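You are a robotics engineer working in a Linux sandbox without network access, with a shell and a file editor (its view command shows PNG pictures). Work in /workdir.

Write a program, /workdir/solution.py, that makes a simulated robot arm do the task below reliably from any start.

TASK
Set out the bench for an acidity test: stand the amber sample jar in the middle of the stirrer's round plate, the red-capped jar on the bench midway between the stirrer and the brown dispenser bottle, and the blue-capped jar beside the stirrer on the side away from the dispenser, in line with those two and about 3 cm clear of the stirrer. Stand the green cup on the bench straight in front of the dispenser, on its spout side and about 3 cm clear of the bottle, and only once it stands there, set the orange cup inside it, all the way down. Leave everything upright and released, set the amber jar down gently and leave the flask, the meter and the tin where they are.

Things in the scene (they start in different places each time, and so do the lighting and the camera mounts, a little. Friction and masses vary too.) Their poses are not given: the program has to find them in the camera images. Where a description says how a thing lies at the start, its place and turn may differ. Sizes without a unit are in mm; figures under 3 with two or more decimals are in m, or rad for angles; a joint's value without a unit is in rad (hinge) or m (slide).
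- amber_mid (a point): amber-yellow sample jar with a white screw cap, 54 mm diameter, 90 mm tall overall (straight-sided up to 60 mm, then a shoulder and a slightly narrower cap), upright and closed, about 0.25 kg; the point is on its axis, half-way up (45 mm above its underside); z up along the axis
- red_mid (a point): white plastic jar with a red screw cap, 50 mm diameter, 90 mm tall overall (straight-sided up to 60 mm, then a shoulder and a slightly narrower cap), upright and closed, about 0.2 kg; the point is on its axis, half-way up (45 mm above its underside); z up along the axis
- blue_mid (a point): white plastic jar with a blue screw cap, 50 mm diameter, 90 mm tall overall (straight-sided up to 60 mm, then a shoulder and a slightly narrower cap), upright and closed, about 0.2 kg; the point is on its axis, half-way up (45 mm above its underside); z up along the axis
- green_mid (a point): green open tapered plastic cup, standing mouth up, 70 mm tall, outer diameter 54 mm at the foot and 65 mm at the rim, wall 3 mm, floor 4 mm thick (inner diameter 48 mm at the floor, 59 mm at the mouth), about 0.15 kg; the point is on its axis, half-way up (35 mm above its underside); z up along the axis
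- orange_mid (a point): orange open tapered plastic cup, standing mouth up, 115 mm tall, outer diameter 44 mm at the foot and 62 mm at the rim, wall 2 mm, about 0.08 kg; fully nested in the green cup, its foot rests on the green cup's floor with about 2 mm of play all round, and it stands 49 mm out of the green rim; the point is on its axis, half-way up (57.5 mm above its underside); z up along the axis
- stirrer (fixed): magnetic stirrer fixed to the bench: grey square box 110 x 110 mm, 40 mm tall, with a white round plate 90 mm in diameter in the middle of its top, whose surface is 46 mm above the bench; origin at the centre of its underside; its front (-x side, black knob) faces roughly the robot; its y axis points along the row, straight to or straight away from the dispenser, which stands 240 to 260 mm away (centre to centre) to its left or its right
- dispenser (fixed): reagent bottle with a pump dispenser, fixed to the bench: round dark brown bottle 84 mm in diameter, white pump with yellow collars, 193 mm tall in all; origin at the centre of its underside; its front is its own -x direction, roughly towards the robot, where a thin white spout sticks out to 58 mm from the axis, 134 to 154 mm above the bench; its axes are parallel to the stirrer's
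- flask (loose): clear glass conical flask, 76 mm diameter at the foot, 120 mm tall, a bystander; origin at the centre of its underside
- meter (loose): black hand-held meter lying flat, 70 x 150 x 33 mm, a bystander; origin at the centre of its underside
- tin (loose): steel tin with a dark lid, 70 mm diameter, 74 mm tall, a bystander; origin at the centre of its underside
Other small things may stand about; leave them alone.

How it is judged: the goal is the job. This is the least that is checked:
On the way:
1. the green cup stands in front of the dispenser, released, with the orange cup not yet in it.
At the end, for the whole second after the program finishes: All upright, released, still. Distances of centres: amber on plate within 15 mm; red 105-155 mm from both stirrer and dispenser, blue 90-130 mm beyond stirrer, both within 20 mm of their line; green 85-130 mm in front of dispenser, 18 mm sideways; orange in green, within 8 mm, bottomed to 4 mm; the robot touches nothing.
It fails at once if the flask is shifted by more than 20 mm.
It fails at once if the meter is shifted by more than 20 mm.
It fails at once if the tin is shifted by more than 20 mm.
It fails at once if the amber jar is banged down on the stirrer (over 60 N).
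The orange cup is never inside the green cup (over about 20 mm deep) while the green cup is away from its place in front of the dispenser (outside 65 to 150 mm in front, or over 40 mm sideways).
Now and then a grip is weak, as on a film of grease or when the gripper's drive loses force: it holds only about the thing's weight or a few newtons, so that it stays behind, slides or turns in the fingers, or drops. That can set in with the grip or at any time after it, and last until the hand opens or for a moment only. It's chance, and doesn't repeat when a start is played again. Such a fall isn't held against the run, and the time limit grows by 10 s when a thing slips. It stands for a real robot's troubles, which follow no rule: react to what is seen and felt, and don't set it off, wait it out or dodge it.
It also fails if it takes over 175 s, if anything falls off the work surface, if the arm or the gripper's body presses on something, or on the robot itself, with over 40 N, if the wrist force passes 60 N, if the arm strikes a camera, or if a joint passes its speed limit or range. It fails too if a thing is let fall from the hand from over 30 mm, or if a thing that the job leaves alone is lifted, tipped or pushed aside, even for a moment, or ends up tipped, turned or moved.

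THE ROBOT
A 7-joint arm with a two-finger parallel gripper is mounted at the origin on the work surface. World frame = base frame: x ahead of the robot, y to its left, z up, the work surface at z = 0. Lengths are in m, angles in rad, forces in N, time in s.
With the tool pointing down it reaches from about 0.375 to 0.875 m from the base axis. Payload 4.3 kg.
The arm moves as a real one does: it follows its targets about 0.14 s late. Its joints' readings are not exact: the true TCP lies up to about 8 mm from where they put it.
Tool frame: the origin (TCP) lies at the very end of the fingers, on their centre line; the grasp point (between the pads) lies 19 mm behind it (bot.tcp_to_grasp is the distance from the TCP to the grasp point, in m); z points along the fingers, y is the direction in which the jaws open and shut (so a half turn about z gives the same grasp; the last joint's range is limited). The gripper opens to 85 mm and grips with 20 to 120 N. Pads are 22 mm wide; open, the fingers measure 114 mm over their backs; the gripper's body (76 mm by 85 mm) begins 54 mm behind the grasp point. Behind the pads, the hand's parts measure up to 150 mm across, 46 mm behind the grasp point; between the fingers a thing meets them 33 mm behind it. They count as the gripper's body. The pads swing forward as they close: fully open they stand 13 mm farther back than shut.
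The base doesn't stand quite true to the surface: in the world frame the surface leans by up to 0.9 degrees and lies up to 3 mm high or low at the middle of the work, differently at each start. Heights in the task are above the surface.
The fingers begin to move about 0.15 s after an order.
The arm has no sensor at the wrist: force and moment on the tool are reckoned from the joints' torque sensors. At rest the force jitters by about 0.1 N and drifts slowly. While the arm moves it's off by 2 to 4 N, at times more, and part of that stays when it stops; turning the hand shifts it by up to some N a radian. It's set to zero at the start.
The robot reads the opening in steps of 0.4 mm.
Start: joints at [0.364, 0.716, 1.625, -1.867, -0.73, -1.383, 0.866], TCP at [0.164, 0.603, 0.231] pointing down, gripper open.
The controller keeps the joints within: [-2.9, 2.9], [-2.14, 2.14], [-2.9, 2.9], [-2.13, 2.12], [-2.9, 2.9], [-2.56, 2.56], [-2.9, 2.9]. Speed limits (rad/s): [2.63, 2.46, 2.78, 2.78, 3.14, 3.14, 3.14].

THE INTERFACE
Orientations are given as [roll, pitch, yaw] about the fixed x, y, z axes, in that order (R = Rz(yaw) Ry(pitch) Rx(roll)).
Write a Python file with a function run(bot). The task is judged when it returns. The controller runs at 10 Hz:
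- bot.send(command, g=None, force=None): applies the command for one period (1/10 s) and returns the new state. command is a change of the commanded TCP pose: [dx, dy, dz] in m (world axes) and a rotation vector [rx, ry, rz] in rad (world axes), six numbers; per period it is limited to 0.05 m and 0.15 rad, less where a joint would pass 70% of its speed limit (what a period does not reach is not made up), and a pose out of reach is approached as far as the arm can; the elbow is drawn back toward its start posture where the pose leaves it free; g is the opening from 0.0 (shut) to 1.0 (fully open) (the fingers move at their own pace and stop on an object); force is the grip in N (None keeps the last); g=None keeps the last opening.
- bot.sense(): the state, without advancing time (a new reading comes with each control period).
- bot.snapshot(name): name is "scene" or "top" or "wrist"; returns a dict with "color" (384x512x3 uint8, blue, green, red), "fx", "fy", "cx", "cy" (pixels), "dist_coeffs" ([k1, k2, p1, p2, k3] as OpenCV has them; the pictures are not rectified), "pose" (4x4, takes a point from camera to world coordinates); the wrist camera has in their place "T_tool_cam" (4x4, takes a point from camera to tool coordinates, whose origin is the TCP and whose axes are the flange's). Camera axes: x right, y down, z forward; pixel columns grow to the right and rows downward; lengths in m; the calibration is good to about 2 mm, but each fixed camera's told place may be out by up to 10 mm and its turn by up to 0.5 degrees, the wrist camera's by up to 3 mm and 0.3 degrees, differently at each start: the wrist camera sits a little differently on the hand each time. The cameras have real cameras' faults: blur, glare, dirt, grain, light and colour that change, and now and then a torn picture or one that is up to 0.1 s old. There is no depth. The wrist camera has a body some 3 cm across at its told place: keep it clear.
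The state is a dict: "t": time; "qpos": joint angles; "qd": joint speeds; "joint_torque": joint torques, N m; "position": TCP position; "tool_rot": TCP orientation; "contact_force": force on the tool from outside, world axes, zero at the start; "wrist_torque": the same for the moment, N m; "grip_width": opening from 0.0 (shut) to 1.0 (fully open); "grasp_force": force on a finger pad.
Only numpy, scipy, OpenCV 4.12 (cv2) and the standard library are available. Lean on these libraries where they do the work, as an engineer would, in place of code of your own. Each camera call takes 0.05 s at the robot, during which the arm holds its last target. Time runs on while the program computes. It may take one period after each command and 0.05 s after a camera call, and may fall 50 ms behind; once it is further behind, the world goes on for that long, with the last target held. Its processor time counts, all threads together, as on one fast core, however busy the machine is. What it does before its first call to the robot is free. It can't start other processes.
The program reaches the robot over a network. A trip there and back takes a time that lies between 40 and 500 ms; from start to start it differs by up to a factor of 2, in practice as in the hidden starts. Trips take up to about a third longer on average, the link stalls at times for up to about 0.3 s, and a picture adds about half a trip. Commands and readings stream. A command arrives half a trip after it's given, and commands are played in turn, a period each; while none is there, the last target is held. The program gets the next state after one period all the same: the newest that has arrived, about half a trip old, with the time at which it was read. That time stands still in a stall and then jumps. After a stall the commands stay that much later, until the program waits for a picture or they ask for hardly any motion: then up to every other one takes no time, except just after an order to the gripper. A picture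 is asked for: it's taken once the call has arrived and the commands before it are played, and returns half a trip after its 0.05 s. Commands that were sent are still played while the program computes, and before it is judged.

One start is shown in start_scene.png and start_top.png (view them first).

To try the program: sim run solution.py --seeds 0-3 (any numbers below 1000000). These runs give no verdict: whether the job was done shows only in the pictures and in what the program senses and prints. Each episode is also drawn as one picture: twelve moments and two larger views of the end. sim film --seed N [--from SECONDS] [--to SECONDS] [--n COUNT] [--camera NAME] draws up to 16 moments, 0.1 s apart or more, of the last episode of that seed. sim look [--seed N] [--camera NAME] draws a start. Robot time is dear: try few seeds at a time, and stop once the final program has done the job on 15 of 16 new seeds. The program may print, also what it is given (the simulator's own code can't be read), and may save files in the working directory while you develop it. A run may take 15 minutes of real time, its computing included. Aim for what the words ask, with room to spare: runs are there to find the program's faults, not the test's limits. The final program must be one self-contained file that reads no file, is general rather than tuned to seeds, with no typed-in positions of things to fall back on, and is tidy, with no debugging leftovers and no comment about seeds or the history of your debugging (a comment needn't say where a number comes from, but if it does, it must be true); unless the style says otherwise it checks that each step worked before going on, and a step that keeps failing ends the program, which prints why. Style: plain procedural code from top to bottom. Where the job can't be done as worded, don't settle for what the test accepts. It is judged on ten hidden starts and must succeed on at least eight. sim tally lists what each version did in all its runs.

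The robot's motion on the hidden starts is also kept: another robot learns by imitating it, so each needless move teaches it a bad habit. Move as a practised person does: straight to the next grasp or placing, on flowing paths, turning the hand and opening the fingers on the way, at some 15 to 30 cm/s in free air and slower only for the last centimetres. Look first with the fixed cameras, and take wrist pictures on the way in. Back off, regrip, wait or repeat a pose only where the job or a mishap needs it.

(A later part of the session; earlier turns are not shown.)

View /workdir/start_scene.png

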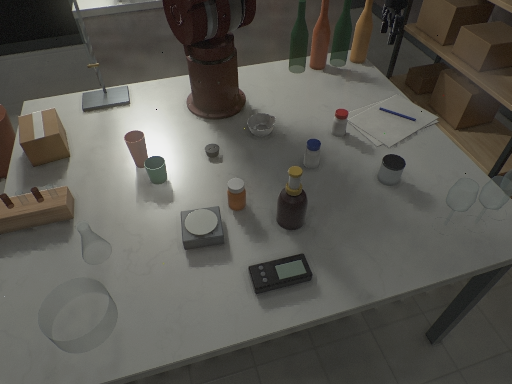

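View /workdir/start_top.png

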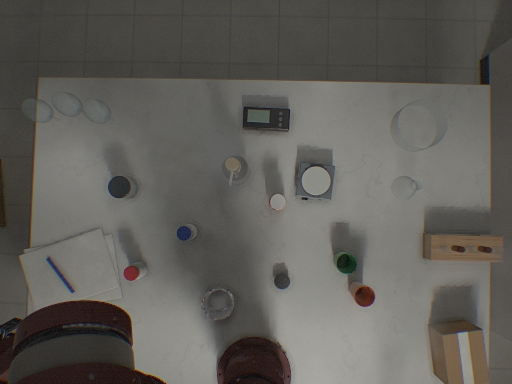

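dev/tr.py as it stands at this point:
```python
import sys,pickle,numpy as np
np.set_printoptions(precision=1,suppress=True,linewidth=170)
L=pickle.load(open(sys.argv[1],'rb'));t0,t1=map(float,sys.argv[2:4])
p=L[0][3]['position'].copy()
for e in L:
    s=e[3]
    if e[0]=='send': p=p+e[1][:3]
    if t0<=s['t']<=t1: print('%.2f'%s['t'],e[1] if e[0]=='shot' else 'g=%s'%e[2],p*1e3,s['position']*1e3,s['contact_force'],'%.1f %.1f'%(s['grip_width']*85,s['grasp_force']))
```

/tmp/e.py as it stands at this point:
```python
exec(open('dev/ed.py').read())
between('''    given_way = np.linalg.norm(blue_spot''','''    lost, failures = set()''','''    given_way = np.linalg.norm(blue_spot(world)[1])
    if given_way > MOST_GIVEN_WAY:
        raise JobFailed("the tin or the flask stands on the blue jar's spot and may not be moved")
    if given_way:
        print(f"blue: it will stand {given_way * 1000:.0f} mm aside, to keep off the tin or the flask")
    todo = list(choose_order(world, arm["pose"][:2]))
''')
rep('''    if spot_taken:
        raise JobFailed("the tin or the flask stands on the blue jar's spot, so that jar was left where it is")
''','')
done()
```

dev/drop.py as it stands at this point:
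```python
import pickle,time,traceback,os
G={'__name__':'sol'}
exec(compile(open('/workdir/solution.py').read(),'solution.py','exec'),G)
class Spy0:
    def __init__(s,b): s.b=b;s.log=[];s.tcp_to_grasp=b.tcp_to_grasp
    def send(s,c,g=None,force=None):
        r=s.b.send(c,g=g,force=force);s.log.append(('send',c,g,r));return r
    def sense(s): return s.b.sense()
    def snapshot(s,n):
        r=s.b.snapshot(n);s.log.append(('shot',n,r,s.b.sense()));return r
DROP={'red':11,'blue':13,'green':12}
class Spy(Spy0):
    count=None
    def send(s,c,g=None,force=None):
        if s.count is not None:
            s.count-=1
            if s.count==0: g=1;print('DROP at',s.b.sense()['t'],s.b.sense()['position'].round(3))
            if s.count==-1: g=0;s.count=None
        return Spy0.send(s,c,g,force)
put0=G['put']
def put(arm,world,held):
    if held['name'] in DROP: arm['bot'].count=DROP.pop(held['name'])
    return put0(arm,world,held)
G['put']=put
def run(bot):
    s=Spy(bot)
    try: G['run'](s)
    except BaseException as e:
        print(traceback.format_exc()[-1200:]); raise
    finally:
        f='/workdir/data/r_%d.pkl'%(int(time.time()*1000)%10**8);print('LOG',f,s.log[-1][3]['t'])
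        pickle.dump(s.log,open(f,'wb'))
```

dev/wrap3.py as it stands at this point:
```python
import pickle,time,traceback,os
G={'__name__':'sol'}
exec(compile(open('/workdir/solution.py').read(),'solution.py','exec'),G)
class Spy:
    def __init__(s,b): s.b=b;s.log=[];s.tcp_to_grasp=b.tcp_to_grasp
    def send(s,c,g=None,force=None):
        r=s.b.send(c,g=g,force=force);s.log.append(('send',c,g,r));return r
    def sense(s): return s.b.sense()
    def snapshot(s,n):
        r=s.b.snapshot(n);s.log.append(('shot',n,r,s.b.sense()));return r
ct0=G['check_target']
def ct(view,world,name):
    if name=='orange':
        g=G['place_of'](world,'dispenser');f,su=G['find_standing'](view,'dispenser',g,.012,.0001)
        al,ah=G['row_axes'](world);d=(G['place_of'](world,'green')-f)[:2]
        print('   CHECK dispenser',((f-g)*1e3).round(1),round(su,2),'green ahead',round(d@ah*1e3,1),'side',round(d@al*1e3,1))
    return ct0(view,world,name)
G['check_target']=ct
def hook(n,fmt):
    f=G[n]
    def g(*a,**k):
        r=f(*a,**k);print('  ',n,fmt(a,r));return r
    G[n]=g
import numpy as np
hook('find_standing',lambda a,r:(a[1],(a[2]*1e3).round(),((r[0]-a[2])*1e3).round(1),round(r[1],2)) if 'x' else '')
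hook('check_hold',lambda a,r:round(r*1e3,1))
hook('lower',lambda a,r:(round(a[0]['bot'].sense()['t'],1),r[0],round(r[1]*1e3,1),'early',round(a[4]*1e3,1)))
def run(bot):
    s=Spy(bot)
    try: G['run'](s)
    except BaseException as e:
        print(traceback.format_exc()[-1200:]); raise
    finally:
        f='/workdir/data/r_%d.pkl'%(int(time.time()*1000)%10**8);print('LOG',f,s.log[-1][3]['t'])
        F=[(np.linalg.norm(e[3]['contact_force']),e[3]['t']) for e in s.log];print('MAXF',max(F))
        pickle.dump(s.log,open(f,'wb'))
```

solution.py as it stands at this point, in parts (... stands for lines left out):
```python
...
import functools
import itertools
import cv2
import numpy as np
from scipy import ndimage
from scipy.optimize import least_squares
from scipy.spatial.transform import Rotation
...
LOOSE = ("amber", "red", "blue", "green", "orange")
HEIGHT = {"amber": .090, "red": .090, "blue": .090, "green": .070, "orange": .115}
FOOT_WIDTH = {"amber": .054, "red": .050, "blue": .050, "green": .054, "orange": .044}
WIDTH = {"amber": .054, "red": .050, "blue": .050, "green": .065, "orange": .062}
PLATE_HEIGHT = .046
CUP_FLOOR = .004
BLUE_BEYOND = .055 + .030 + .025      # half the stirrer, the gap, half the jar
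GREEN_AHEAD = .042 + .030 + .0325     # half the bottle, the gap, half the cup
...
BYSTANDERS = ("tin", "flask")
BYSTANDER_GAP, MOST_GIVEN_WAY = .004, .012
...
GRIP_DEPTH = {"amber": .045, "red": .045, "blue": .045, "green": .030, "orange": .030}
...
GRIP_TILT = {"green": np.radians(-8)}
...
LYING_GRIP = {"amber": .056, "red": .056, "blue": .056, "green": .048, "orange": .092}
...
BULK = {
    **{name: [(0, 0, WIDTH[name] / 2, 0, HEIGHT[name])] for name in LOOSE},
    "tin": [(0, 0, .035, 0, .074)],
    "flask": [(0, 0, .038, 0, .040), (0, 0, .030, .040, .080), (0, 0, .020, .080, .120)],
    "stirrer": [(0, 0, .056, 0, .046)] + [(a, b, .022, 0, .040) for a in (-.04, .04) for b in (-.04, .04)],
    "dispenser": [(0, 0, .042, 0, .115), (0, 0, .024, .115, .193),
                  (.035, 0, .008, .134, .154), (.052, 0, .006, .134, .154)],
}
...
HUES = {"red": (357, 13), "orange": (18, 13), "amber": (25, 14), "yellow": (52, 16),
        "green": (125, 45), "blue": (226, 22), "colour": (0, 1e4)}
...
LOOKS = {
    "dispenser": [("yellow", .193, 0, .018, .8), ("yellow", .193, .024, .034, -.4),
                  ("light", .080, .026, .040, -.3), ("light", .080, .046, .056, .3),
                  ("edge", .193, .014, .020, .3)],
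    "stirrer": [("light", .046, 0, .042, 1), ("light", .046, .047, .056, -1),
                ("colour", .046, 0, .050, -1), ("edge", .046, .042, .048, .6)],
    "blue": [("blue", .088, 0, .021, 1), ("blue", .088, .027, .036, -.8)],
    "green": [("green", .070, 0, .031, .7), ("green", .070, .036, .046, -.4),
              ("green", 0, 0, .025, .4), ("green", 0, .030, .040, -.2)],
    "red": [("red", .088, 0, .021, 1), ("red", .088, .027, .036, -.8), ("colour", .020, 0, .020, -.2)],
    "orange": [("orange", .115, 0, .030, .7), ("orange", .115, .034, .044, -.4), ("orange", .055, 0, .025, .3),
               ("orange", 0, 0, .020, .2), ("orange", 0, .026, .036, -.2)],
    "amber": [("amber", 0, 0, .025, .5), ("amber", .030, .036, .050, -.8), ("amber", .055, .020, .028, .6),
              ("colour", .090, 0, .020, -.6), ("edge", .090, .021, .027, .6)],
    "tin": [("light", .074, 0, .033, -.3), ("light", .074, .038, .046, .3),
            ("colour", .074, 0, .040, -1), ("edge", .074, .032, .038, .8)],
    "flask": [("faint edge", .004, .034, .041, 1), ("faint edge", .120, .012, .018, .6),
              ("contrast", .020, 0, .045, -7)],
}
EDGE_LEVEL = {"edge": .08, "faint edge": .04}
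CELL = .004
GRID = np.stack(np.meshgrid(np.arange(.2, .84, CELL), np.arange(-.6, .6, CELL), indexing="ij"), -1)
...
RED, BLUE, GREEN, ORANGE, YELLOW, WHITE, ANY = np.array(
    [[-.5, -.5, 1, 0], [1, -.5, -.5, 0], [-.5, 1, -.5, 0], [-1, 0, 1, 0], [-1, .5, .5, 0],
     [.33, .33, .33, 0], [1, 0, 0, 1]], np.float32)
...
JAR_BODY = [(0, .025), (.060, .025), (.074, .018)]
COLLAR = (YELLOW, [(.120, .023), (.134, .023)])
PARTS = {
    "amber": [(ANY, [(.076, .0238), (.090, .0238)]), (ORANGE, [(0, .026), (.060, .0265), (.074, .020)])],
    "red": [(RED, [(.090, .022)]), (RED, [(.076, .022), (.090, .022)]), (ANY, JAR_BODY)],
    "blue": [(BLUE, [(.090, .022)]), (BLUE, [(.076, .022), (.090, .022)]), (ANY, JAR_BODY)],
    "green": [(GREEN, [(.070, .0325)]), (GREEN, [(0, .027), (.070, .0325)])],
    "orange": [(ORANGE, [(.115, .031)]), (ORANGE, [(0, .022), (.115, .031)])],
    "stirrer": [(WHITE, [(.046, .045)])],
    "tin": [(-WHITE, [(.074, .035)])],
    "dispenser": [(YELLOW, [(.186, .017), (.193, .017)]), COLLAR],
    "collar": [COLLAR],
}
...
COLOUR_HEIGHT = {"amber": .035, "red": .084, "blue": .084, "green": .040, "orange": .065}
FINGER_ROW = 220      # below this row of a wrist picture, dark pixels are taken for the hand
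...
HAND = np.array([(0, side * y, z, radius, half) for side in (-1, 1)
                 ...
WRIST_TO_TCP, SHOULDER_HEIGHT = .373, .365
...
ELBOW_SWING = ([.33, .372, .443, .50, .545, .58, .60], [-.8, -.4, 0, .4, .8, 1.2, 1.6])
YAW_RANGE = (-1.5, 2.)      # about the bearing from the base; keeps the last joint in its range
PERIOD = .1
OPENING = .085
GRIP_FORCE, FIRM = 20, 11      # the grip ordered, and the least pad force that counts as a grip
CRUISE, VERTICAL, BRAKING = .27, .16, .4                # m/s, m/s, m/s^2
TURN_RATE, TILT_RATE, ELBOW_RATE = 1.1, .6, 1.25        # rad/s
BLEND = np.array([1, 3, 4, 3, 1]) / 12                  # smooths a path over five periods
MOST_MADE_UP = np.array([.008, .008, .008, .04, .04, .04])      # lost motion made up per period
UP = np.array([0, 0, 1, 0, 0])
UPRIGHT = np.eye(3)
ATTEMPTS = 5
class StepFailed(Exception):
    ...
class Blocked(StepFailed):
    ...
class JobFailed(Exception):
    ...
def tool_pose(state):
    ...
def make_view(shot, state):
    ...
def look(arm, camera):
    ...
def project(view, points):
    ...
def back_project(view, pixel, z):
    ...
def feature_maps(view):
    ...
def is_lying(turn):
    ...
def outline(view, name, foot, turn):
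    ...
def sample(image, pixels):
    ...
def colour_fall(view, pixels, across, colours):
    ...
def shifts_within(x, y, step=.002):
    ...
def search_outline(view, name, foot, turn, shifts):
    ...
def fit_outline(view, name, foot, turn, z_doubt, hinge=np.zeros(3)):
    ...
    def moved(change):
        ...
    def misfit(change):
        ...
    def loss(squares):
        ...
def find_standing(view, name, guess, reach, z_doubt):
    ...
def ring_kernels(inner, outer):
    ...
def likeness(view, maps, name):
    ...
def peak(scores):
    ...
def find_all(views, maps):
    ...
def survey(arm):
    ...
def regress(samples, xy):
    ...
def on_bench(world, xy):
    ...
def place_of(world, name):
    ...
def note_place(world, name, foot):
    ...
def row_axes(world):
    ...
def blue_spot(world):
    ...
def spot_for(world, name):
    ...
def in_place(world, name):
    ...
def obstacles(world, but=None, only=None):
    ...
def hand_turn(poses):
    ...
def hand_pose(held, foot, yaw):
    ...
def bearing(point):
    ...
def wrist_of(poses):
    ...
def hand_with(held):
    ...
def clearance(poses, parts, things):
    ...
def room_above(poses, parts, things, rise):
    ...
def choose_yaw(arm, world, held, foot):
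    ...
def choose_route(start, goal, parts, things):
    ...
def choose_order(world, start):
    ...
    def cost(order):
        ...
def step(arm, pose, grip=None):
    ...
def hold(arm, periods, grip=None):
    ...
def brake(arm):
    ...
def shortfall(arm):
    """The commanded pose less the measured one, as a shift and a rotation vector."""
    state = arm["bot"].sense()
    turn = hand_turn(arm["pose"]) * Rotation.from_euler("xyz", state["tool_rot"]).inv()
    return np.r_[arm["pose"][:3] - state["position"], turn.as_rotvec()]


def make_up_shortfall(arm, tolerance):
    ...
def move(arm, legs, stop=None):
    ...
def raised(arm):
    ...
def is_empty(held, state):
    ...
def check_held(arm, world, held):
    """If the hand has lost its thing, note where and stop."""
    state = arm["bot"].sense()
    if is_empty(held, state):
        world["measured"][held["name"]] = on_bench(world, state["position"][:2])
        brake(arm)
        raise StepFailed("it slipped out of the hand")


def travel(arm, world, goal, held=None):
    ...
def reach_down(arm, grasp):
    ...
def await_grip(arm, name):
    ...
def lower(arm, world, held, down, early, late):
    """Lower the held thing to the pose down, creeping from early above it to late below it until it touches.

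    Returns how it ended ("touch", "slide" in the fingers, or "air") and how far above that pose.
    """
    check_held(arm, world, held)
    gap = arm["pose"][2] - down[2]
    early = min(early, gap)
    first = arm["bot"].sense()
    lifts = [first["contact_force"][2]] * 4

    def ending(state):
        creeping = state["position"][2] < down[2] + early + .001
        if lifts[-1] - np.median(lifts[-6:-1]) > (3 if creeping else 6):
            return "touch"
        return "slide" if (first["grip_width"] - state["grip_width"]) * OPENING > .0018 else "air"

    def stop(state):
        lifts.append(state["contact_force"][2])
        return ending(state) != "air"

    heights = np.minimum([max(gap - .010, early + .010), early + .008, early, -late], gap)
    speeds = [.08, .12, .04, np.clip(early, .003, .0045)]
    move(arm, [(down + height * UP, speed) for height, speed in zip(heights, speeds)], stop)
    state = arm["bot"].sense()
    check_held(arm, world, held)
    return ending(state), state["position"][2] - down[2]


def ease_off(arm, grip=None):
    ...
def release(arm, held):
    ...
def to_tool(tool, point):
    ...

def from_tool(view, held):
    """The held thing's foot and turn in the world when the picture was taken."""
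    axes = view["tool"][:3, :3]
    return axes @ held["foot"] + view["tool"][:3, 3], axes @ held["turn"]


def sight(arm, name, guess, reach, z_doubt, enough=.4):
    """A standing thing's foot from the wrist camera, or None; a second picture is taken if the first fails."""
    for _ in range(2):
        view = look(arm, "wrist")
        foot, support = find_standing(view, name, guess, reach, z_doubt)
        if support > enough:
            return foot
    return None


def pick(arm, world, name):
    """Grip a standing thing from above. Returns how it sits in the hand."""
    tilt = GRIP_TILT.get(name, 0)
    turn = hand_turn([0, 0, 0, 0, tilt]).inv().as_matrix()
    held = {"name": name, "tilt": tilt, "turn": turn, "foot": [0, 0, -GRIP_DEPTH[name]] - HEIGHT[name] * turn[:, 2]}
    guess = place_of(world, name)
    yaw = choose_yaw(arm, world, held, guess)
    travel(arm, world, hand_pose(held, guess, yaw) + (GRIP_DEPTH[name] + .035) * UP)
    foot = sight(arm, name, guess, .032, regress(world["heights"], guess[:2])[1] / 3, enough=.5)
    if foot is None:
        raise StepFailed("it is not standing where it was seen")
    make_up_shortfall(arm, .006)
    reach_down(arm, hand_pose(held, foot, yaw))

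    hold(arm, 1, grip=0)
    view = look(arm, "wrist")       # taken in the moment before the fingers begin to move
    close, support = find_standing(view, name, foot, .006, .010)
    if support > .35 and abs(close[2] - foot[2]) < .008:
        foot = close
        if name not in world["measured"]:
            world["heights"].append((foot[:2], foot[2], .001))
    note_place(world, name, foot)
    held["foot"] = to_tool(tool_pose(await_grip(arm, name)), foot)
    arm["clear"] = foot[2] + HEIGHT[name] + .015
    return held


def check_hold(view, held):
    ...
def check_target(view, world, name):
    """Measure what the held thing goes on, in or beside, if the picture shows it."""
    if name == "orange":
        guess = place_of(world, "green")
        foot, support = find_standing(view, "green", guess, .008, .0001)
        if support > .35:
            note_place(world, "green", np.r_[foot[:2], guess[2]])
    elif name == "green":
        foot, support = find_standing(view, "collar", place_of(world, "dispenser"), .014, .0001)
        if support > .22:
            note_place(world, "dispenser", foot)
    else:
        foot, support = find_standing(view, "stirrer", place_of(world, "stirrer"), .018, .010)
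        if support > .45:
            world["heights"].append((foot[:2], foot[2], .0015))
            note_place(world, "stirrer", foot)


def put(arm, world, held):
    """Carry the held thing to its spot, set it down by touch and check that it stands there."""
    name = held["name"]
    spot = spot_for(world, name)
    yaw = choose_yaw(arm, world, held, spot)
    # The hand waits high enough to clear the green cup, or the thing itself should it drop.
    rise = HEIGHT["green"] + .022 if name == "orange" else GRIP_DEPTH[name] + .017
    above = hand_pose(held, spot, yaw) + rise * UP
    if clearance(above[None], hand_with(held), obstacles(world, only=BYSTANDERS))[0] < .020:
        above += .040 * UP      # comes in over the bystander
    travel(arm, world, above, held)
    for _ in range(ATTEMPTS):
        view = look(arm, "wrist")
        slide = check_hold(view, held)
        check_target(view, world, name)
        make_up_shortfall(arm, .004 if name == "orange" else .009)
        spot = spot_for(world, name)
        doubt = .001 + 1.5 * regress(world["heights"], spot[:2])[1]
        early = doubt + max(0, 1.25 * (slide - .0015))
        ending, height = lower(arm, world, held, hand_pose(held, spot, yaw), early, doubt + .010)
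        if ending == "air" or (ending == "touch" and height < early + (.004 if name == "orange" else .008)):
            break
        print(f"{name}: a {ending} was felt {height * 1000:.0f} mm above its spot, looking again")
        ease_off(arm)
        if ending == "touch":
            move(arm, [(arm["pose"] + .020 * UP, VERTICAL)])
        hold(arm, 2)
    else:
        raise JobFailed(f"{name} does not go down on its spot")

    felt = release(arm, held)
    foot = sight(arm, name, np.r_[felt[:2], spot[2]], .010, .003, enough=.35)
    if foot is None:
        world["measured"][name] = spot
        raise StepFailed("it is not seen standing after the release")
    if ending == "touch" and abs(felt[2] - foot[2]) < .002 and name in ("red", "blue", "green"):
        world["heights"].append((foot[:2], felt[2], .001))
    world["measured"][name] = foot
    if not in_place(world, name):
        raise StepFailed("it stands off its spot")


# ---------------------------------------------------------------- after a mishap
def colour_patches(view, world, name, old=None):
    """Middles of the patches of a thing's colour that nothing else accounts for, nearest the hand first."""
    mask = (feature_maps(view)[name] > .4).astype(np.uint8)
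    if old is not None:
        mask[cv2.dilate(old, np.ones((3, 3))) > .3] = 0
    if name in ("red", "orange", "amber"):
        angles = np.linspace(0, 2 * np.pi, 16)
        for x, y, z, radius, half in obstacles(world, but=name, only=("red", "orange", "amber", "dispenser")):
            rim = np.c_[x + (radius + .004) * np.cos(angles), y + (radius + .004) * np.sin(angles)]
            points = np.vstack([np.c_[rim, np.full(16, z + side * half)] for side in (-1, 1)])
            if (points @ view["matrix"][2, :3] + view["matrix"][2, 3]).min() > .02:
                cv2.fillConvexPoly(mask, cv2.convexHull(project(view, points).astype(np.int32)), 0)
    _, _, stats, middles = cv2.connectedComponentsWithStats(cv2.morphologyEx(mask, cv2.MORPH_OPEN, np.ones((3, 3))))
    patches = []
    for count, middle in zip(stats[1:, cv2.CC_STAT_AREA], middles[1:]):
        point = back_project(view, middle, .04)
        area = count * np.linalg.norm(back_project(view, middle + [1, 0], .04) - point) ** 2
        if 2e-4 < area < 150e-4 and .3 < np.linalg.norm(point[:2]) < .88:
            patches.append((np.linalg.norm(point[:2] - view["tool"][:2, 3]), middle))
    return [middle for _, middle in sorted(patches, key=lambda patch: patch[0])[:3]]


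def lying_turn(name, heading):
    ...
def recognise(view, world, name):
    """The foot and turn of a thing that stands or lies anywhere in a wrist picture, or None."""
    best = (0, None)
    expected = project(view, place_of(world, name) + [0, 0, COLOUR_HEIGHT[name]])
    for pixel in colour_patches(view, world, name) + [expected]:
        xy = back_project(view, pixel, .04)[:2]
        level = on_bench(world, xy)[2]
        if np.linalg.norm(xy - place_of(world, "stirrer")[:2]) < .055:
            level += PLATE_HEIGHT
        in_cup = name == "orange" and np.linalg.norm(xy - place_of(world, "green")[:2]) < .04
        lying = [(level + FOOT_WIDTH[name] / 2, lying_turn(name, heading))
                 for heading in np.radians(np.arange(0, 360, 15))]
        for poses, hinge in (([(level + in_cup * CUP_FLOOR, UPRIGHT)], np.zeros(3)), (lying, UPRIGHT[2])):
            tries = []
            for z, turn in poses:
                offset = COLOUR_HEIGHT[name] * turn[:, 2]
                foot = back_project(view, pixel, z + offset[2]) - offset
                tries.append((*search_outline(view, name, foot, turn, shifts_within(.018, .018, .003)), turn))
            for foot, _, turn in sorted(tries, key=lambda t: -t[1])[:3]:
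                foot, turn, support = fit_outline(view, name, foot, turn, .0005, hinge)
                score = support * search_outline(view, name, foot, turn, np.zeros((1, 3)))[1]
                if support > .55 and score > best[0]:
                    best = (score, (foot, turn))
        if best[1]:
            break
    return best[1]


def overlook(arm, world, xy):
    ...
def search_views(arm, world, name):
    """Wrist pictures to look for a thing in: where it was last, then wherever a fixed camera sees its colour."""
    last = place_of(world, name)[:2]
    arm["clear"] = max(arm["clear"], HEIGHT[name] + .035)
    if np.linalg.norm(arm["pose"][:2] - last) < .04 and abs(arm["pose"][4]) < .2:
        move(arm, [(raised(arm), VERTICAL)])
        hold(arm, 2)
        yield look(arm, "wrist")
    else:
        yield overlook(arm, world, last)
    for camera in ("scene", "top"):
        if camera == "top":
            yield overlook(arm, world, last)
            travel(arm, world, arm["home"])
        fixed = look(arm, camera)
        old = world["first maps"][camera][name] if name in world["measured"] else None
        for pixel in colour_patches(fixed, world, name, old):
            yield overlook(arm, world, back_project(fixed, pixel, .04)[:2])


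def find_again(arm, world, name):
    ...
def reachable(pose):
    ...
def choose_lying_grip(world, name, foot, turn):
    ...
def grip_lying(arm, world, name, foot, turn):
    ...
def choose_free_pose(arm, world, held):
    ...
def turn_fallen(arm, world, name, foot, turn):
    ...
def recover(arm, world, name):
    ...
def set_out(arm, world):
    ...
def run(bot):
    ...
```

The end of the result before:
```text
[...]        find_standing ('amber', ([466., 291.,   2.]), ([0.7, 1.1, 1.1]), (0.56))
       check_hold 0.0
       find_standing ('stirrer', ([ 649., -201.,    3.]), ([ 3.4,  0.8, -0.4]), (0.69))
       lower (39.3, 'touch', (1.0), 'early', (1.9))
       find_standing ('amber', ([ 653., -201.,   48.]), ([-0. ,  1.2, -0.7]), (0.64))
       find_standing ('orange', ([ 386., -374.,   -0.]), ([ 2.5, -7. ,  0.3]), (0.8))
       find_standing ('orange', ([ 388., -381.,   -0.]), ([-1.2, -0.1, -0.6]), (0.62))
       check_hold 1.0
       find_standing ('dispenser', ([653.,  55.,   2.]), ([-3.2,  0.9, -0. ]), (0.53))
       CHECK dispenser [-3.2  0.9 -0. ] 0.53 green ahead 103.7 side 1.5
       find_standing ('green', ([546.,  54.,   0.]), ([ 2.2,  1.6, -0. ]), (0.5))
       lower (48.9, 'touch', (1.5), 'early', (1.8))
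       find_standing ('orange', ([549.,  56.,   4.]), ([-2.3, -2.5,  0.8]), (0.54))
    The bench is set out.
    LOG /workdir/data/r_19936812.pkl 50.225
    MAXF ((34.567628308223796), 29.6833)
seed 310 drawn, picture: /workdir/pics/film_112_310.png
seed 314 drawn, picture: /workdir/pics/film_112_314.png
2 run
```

```bash
cd /workdir && python3 dev/tr.py data/r_19940260.pkl 43.6 46.8 | cut -c1-120;  python3 dev/tr.py data/r_19936812.pkl 28.8 30 | cut -c1-120; cat > /tmp/q3.py <<'E'
import sys,pickle,glob,os,numpy as np
np.set_printoptions(precision=0,suppress=True,linewidth=200)
for f in sorted(glob.glob('data/r_*.pkl'),key=os.path.getmtime)[-20:]:
    L=[e for e in pickle.load(open(f,'rb')) if e[0]=='send'];o=[]
    for i,e in enumerate(L):
        if e[2]==1 and i>8 and L[i-1][3]['grasp_force']>5:
            F=[x[3]['contact_force'][2] for x in L[i-3:i+6]];o.append('%.0f(%.0f,v%.1f,w%.0f)'%(max(F),L[i-1][3]['contact_force'][2],-L[i-1][1][2]*1e4,e[3]['grip_width']*85))
    print(f[-12:],' '.join(o))
E
python3 /tmp/q3.py
```

View /workdir/pics/part_4_313.png

```text
43.70 g=None [506.   -4.1 103.9] [502.5  -1.  108. ] [-2.   0.6 -3.6] 48.9 21.3
43.80 g=None [506.   -4.1 103.8] [505.8  -1.5 105.6] [-2.1  0.9 -3.2] 48.9 21.3
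43.90 g=None [506.   -4.1 103.8] [503.8  -1.9 102.8] [-2.4  1.2 -3.6] 48.9 21.3
44.05 wrist [506.   -4.1 103.8] [502.2  -2.8 102.3] [-1.9  0.5 -3.2] 48.9 21.3
44.15 g=None [506.   -4.2 103.1] [503.3  -2.6 103.4] [-1.9  0.8 -3.2] 48.9 21.3
44.25 g=None [505.9  -4.4 100.2] [504.1  -3.3 103.7] [-2.3  0.7 -3.4] 48.9 21.3
44.26 g=None [505.7  -4.7  93.9] [504.2  -3.4 103.7] [-2.3  0.6 -3.4] 48.9 21.3
44.26 g=None [505.6  -5.   84.2] [504.2  -3.4 103.7] [-2.3  0.6 -3.4] 48.9 21.3
44.53 g=None [505.6  -5.1  73. ] [502.9  -2.4  99.5] [-2.4  0.9 -3.9] 48.9 21.3
44.64 g=None [505.6  -5.1  62.4] [503.3  -2.5  99.5] [-2.5  1.3 -3.6] 48.9 21.3
44.75 g=None [505.6  -5.1  54. ] [506.2  -4.3  97.2] [-1.4  0.9 -2.7] 48.9 21.3
44.85 g=None [505.6  -5.1  48.5] [506.1  -4.6  88.4] [-1.4 -0.2 -2.4] 48.9 21.3
44.95 g=None [505.6  -5.1  45.7] [503.5  -3.9  75.3] [-1.1 -0.8 -1.9] 48.9 21.3
45.05 g=None [505.6  -5.1  44.4] [501.8  -4.1  62.6] [-1.  -1.  -2.2] 48.9 21.3
45.15 g=None [505.6  -5.1  43.9] [501.5  -4.5  53.1] [-0.9 -0.3 -2.9] 48.9 21.3
45.25 g=None [505.6  -5.1  43.6] [502.   -4.5  47.5] [-1.1 -0.2 -2.7] 48.9 21.3
45.35 g=None [505.6  -5.1  43.3] [502.7  -4.5  45.2] [-1.2 -0.  -2.6] 48.9 21.3
45.45 g=None [505.6  -5.1  43. ] [503.4  -4.4  44.6] [-1.2 -0.5 -2.7] 48.9 21.3
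45.55 g=None [505.6  -5.1  42.7] [503.8  -4.   44.4] [-1.2 -0.3 -2.7] 48.9 21.3
45.65 g=None [505.6  -5.1  42.4] [503.9  -3.7  44. ] [-1.3 -0.1 -0.9] 48.9 21.4
45.74 g=None [505.6  -5.1  42.1] [503.9  -3.7  43.6] [-4.   6.8 30.5] 48.9 23.8
45.85 g=1 [505.6  -5.1  44.6] [503.9  -3.7  43.6] [-6.3  7.2 35.8] 48.9 24.2
45.95 g=None [505.6  -5.1  44.6] [504.   -3.8  43.6] [-7.4  6.3 36.5] 48.9 24.3
46.04 g=None [505.6  -5.1  44.6] [504.1  -3.9  43.5] [-9.   7.1 43.2] 48.9 24.7
46.15 g=None [505.6  -5.1  44.6] [504.1  -3.9  43.4] [-10.1   9.4  48.7] 48.9 25.4
46.24 g=None [505.6  -5.1  44.6] [504.1  -3.8  43.2] [-0.7 -0.2  0.6] 54.7 0.0
46.34 g=None [505.6  -5.1  44.6] [503.8  -3.9  43.1] [-1.1 -0.2 -0.2] 68.8 0.0
46.72 wrist [505.6  -5.1  44.6] [503.7  -4.   43. ] [-1.3 -0.5 -0.3] 85.1 0.0
28.88 g=None [553.4  54.7  44.3] [553.5  55.2  45.8] [ 0.3  4.8 -0.7] 64.1 22.5
28.98 g=None [553.4  54.7  44. ] [553.2  54.9  45.4] [ 0.4  4.8 -0.8] 64.1 22.5
29.06 g=None [553.4  54.7  43.7] [553.1  54.7  45.2] [ 0.5  4.8 -0.7] 64.1 22.5
29.18 g=None [553.4  54.7  43.4] [553.2  54.8  44.9] [ 0.6  4.9 -0.6] 64.1 22.5
29.28 g=None [553.4  54.7  43.1] [553.2  55.   44.5] [0.5 4.6 0.7] 64.1 22.6
29.38 g=None [553.4  54.7  42.8] [553.3  54.9  44.3] [-1.6  4.3 10.8] 64.1 23.0
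29.48 g=1 [553.4  54.7  45.3] [553.4  54.8  44.2] [-2.9  5.7 17.7] 64.1 23.4
29.58 g=None [553.4  54.7  45.3] [553.5  54.8  44.1] [-5.   5.6 25.5] 64.1 23.7
29.68 g=None [553.4  54.7  45.3] [553.5  54.8  44.1] [-7.1  6.  33.3] 64.1 24.1
29.78 g=None [553.4  54.7  45.3] [553.4  54.8  44. ] [1.2 4.5 0.2] 65.6 0.5
29.88 g=None [553.4  54.7  45.3] [553.4  54.8  44. ] [0.6 4.4 0.8] 78.6 0.0
18041398.pkl -1(-3,v-45.2,w52) 3(3,v4.5,w53) 10(3,v4.5,w52) 10(6,v3.2,w52) -0(-3,v-85.1,w64) 26(2,v4.5,w60) 13(3,v4.5,w63) 19(8,v3.0,w63) -0(-2,v-58.4,w60) 34(20,v4.5,w54) 32(13,v4.5,w60) 26(19,v3.0,w60) -1(-3,v-16.8,w49)
18090561.pkl -1(-3,v-48.8,w52) 35(21,v4.5,w53) 15(8,v4.5,w52) 14(6,v3.0,w53) 0(-1,v-2.7,w48) 51(30,v4.5,w49) 9(0,v4.5,w48) 17(10,v3.2,w48) -0(-3,v-5.0,w62) 37(12,v4.5,w60) 9(0,v4.5,w63) 17(3,v3.5,w63) -0(-1,v-56.7,w61) 28(10,v4.5,w49) 14(4,v4.5,w59) 20(10,v3.0,w60) 1(-3,v-58.1,w49)
18285466.pkl 21(4,v4.5,w63) 19(9,v4.5,w48) 32(5,v3.0,w52) 22(11,v3.0,w61) 25(13,v3.0,w49)
18286766.pkl 31(10,v4.5,w62) 12(6,v3.0,w53) 10(7,v3.8,w49) 25(9,v3.0,w61) 10(9,v3.0,w49)
18289773.pkl 23(10,v4.5,w64) 15(3,v3.1,w52) 24(20,v3.0,w60) 12(7,v3.0,w49) 17(11,v3.0,w49)
18295205.pkl 13(2,v4.5,w50) 21(14,v3.0,w64) 36(14,v4.5,w48) 7(5,v3.0,w49) 24(12,v3.0,w61)
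18351009.pkl 3(3,v4.5,w62) 11(4,v3.6,w49) 24(15,v3.0,w61) 8(1,v3.0,w52) 13(5,v3.0,w48)
18359571.pkl 12(3,v3.1,w52) 24(13,v4.3,w49) 18(11,v3.0,w64) 29(15,v3.0,w61) 13(8,v3.2,w49)
18362684.pkl 28(7,v3.0,w53) 19(11,v3.0,w48) 34(6,v3.0,w62) 16(10,v3.0,w49) 26(7,v3.0,w61)
18379569.pkl 21(8,v3.2,w52) 13(3,v3.0,w48) 26(7,v4.5,w64) 14(7,v3.0,w48) 25(20,v3.0,w61)
18696289.pkl 15(2,v3.0,w53) 9(7,v3.0,w49) 22(9,v3.0,w63) 13(10,v3.0,w49) 19(8,v3.0,w59)
18696292.pkl 40(22,v4.5,w63) 21(10,v3.7,w49) 19(9,v3.0,w49) 15(10,v3.0,w52) 11(9,v3.0,w60)
18698353.pkl 18(9,v3.1,w53) 19(4,v3.0,w64) 24(11,v3.0,w48) 18(5,v4.2,w49) 27(15,v4.5,w61)
18702066.pkl 10(4,v3.0,w52) 20(9,v3.6,w63) 9(4,v3.0,w61) 9(2,v3.0,w48) 10(5,v3.0,w49)
18881681.pkl 0(-3,v-45.4,w49) 10(4,v3.0,w53) 0(-2,v-4.5,w49) 15(13,v4.5,w48) 1(-1,v-4.7,w62) 9(6,v3.0,w64) 20(8,v3.0,w60)
18914426.pkl 14(11,v3.8,w52) -1(-3,v-23.0,w64) 16(8,v3.0,w62) 19(13,v3.0,w60) -0(-3,v-19.5,w49) 7(2,v3.0,w49) -1(-3,v-50.6,w49) 18(1,v4.5,w48) 14(8,v3.0,w49)
19368708.pkl 19(10,v3.0,w52) 16(12,v3.0,w49) 16(4,v3.0,w62) 27(22,v3.0,w60) 14(6,v3.0,w49)
19376172.pkl 23(11,v4.5,w47) 16(9,v3.0,w48) 3(2,v4.5,w62) 10(1,v3.0,w53) 39(13,v3.0,w61)
19936812.pkl 15(4,v3.8,w48) 20(7,v3.0,w49) 33(11,v3.0,w64) 10(3,v3.0,w52) 29(19,v3.0,w61)
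19940260.pkl 32(16,v4.5,w64) 38(20,v3.0,w60) 25(14,v3.0,w53) 22(10,v3.0,w49) 49(30,v3.0,w49)
```

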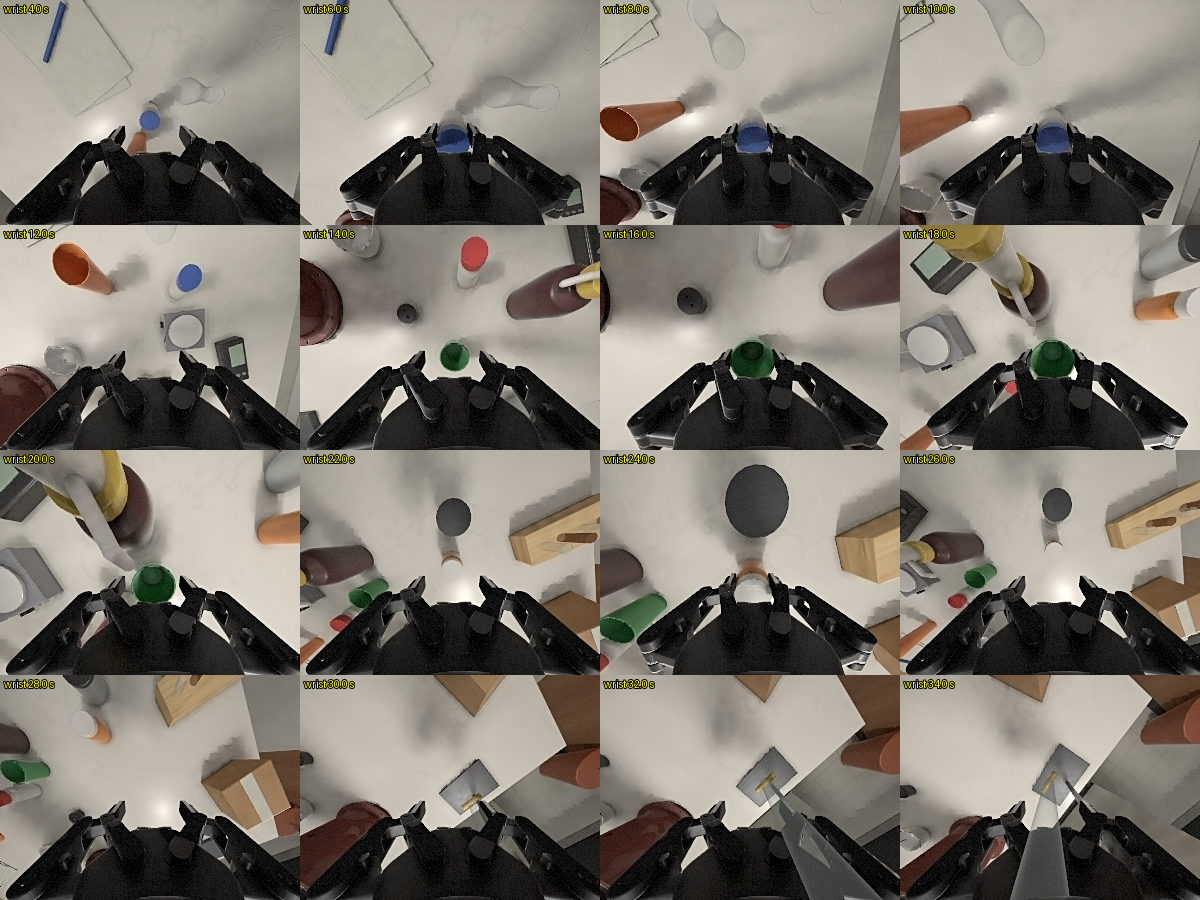

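```bash
cd /workdir && cat > /tmp/q4.py <<'E'
import sys,pickle,glob,os,numpy as np
np.set_printoptions(precision=1,suppress=True,linewidth=200)
N=[];E=[]
for f in sorted(glob.glob('data/r_*.pkl'),key=os.path.getmtime)[-20:]:
    L=[e for e in pickle.load(open(f,'rb')) if e[0]=='send'];F=np.array([e[3]['contact_force'][2] for e in L]);Z=np.array([e[3]['position'][2] for e in L])
    for i,e in enumerate(L):
        if e[2]==1 and i>8 and L[i-1][3]['grasp_force']>5 and -.0005<L[i-1][1][2]<0:
            r=lambda k:F[k]-np.median(F[k-5:k])
            ks=[k for k in range(i-30,i-2) if Z[k]<Z[i-1]+.0045 and k>5]
            N.append(max([r(k) for k in ks]+[0]));E.append(r(i-2))
print(np.sort(N));print(np.sort(E))
E
python3 /tmp/q4.py
```

```text
[0.  0.  0.  0.  0.  0.  0.  0.  0.  0.  0.  0.1 0.1 0.1 0.1 0.1 0.1 0.1 0.1 0.1 0.1 0.1 0.1 0.1 0.1 0.1 0.1 0.1 0.1 0.2 0.2 0.2 0.2 0.2 0.2 0.2 0.2 0.2 0.2 0.2 0.2 0.3 0.3 0.3 0.3 0.3 0.3 0.3 0.3
 0.3 0.3 0.3 0.3 0.3 0.3 0.3 0.3 0.3 0.3 0.3 0.3 0.3 0.3 0.3 0.4 0.4 0.4 0.4 0.4 0.4 0.4 0.4 0.4 0.5 0.5 0.5 0.5 0.5 0.5 0.5 0.5 0.5 0.5 0.5 0.5 0.5 0.5 0.5 0.5 0.5 0.5 0.6 0.6 0.6 0.6 0.6 0.6 0.6
 0.6 0.6 0.6 0.6 0.7 0.7 0.7 0.7 0.7 0.8 0.9 1.1 1.4]
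[-0.4 -0.4 -0.4 -0.3 -0.3 -0.3 -0.2 -0.2 -0.2 -0.2 -0.2 -0.2 -0.2 -0.2 -0.2 -0.1 -0.1 -0.1 -0.1 -0.1 -0.1 -0.1 -0.1 -0.1 -0.1 -0.1 -0.  -0.  -0.  -0.  -0.  -0.  -0.   0.   0.   0.   0.   0.   0.
  0.   0.   0.   0.   0.   0.   0.   0.1  0.1  0.1  0.1  0.1  0.1  0.1  0.1  0.1  0.1  0.1  0.1  0.1  0.1  0.1  0.1  0.1  0.1  0.1  0.2  0.2  0.2  0.2  0.2  0.2  0.2  0.2  0.2  0.2  0.2  0.2  0.2
  0.3  0.3  0.4  0.4  0.4  0.4  0.4  0.5  0.5  0.6  0.6  0.7  0.8  0.9  1.   1.   1.   1.   1.2  1.2  1.4  1.7  1.8  1.8  1.8  1.9  2.   2.3  2.4  2.6  2.7  2.7  3. ]
```

```bash
cd /workdir && cat > /tmp/e.py <<'E'
exec(open('dev/ed.py').read())
between('''    lifts = [first["contact_force"][2]] * 4
''','''    state = arm["bot"].sense()
    check_held(arm, world, held)
    return ending''','''    lifts, times = [first["contact_force"][2]] * 4, [first["t"]]

    def ending(state):
        creeping = state["position"][2] < down[2] + early + .001
        if lifts[-1] - np.median(lifts[-6:-1]) > (1.5 if creeping else 6):
            return "touch"
        return "slide" if (first["grip_width"] - state["grip_width"]) * OPENING > .0018 else "air"

    def stop(state):
        while state["t"] - times[-1] < PERIOD / 3 and arm["pose"][2] < down[2] + early:
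            state = hold(arm, 1)      # the link has stalled: don't creep on without feeling
        times.append(state["t"])
        lifts.append(state["contact_force"][2])
        return ending(state) != "air"

    # The arm is stiff and a touch is felt late, so the creeping speed sets how hard the thing is pressed.
    heights = np.minimum([max(gap - .010, early + .010), early + .008, early, -late], gap)
    speeds = [.08, .12, .04, np.clip(.6 * early, .002, .003)]
    move(arm, [(down + height * UP, speed) for height, speed in zip(heights, speeds)], stop)
''')
rep('''def sight(arm, name, guess, reach, z_doubt, enough=.4):''','''def sight(arm, name, guess, reach, z_doubt):''')
rep('''        if support > enough:
            return foot''','''        if support > .35:
            return foot''')
rep(''' / 3, enough=.5)''',''' / 3)''')
rep(''', .010, .003, enough=.35)''',''', .010, .003)''')
rep('''        if 2e-4 < area < 150e-4 and .3 < np.linalg.norm(point[:2]) < .88:''','''        if 2e-4 < area < 150e-4 and in_work_area(point):''')
rep('''def colour_patches(''','''def in_work_area(point):
    """Whether a point is within reach and on the part of the bench that the survey covers."""
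    return .3 < np.linalg.norm(point[:2]) < .88 and point[0] > GRID[0, 0, 0] and abs(point[1]) < .52


def colour_patches(''')
rep('''    """Whether a point is within reach and on the part of the bench that the survey covers."""''','''    """Whether a point is within reach and on the open part of the bench ahead of the robot."""''')
rep('''    expected = project(view, place_of(world, name) + [0, 0, COLOUR_HEIGHT[name]])
''','''    last = place_of(world, name)
    expected = project(view, last + [0, 0, COLOUR_HEIGHT[name]])
''')
rep('''                if support > .55 and score > best[0]:''','''                stayed = not is_lying(turn) and np.linalg.norm((foot - last)[:2]) < .02
                if support > (.35 if stayed else .55) and score > best[0]:''')
done()
E
python3 /tmp/e.py
python3 - <<'E'
s=open('/workdir/dev/drop.py').read()
s=s.replace("DROP={'red':11,'blue':13,'green':12}","DROP={'amber':1}").replace("def run(bot):","""def hook(n,fmt):
    f=G[n]
    def g(*a,**k):
        r=f(*a,**k)
        t=fmt(a,r)
        if t: print('  ',n,t)
        return r
    G[n]=g
hook('fit_outline',lambda a,r:a[1]=='amber' and ((r[0]*1e3).round(),r[1][:,2].round(1),round(r[2],2)))
hook('lower',lambda a,r:(round(a[0]['bot'].sense()['t'],1),r[0],round(r[1]*1e3,1),'early',round(a[4]*1e3,1)))
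def run(bot):""")
open('/workdir/dev/drop2.py','w').write(s)
E
sim run dev/drop2.py --seeds 313,310 2>&1 | sed 's/np.float64//g;s/array//g' | cut -c1-150; python3 /tmp/q3.py | tail -2
```

```text
seed 313: ran (53.0 s, 0.97 s of it while the program computed)
  peaks (forces smoothed over 0.04 s; joint_speed as a share of its limit): {'wrist_N': 27.1, 'joint_speed': 0.58}
  printed:
       fit_outline (([ 475., -341.,   -0.]), ([0., 0., 1.]), (0.66))
       lower (9.5, 'touch', (2.5), 'early', (4.5))
       lower (19.3, 'touch', (2.1), 'early', (3.3))
       fit_outline (([ 478., -357.,   -1.]), ([0., 0., 1.]), (0.63))
       fit_outline (([ 479., -357.,    1.]), ([0., 0., 1.]), (0.66))
    DROP at 23.7917 [ 0.479 -0.357  0.045]
       lower (32.1, 'touch', (8.5), 'early', (19.1))
       fit_outline (([617., 148.,  46.]), ([0., 0., 1.]), (0.71))
       lower (42.2, 'touch', (0.6), 'early', (2.0))
       lower (50.0, 'touch', (2.5), 'early', (2.3))
    The bench is set out.
    LOG /workdir/data/r_20194567.pkl 51.625
seed 310: ran (50.94 s, 0.97 s of it while the program computed)
  peaks (forces smoothed over 0.04 s; joint_speed as a share of its limit): {'wrist_N': 35.1, 'joint_speed': 0.61}
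  printed:
       fit_outline (([ 386., -238.,   -0.]), ([0., 0., 1.]), (0.66))
       lower (10.7, 'touch', (5.4), 'early', (7.8))
       lower (19.1, 'touch', (1.2), 'early', (2.2))
       fit_outline (([ 386., -236.,    3.]), ([0., 0., 1.]), (0.56))
       fit_outline (([ 386., -235.,    3.]), ([0., 0., 1.]), (0.67))
    DROP at 23.025 [ 0.387 -0.236  0.048]
       lower (29.4, 'touch', (6.2), 'early', (13.2))
       fit_outline (([496., 127.,  44.]), ([0., 0., 1.]), (0.74))
       lower (39.4, 'touch', (-2.0), 'early', (2.5))
       lower (48.1, 'touch', (2.1), 'early', (2.1))
    The bench is set out.
    LOG /workdir/data/r_20192874.pkl 49.5833
seed 310 drawn, picture: /workdir/pics/film_114_310.png
seed 313 drawn, picture: /workdir/pics/film_114_313.png
2 run
20192874.pkl 25(17,v3.0,w64) 30(22,v2.0,w60) 33(33,v-0.0,w53) 18(10,v3.0,w52) 11(3,v2.0,w49) 24(2,v2.0,w49)
20194567.pkl 25(8,v2.7,w49) 2(2,v2.0,w64) 12(12,v-0.0,w53) 16(4,v3.0,w52) 12(5,v2.0,w60) 18(4,v2.0,w49)
```

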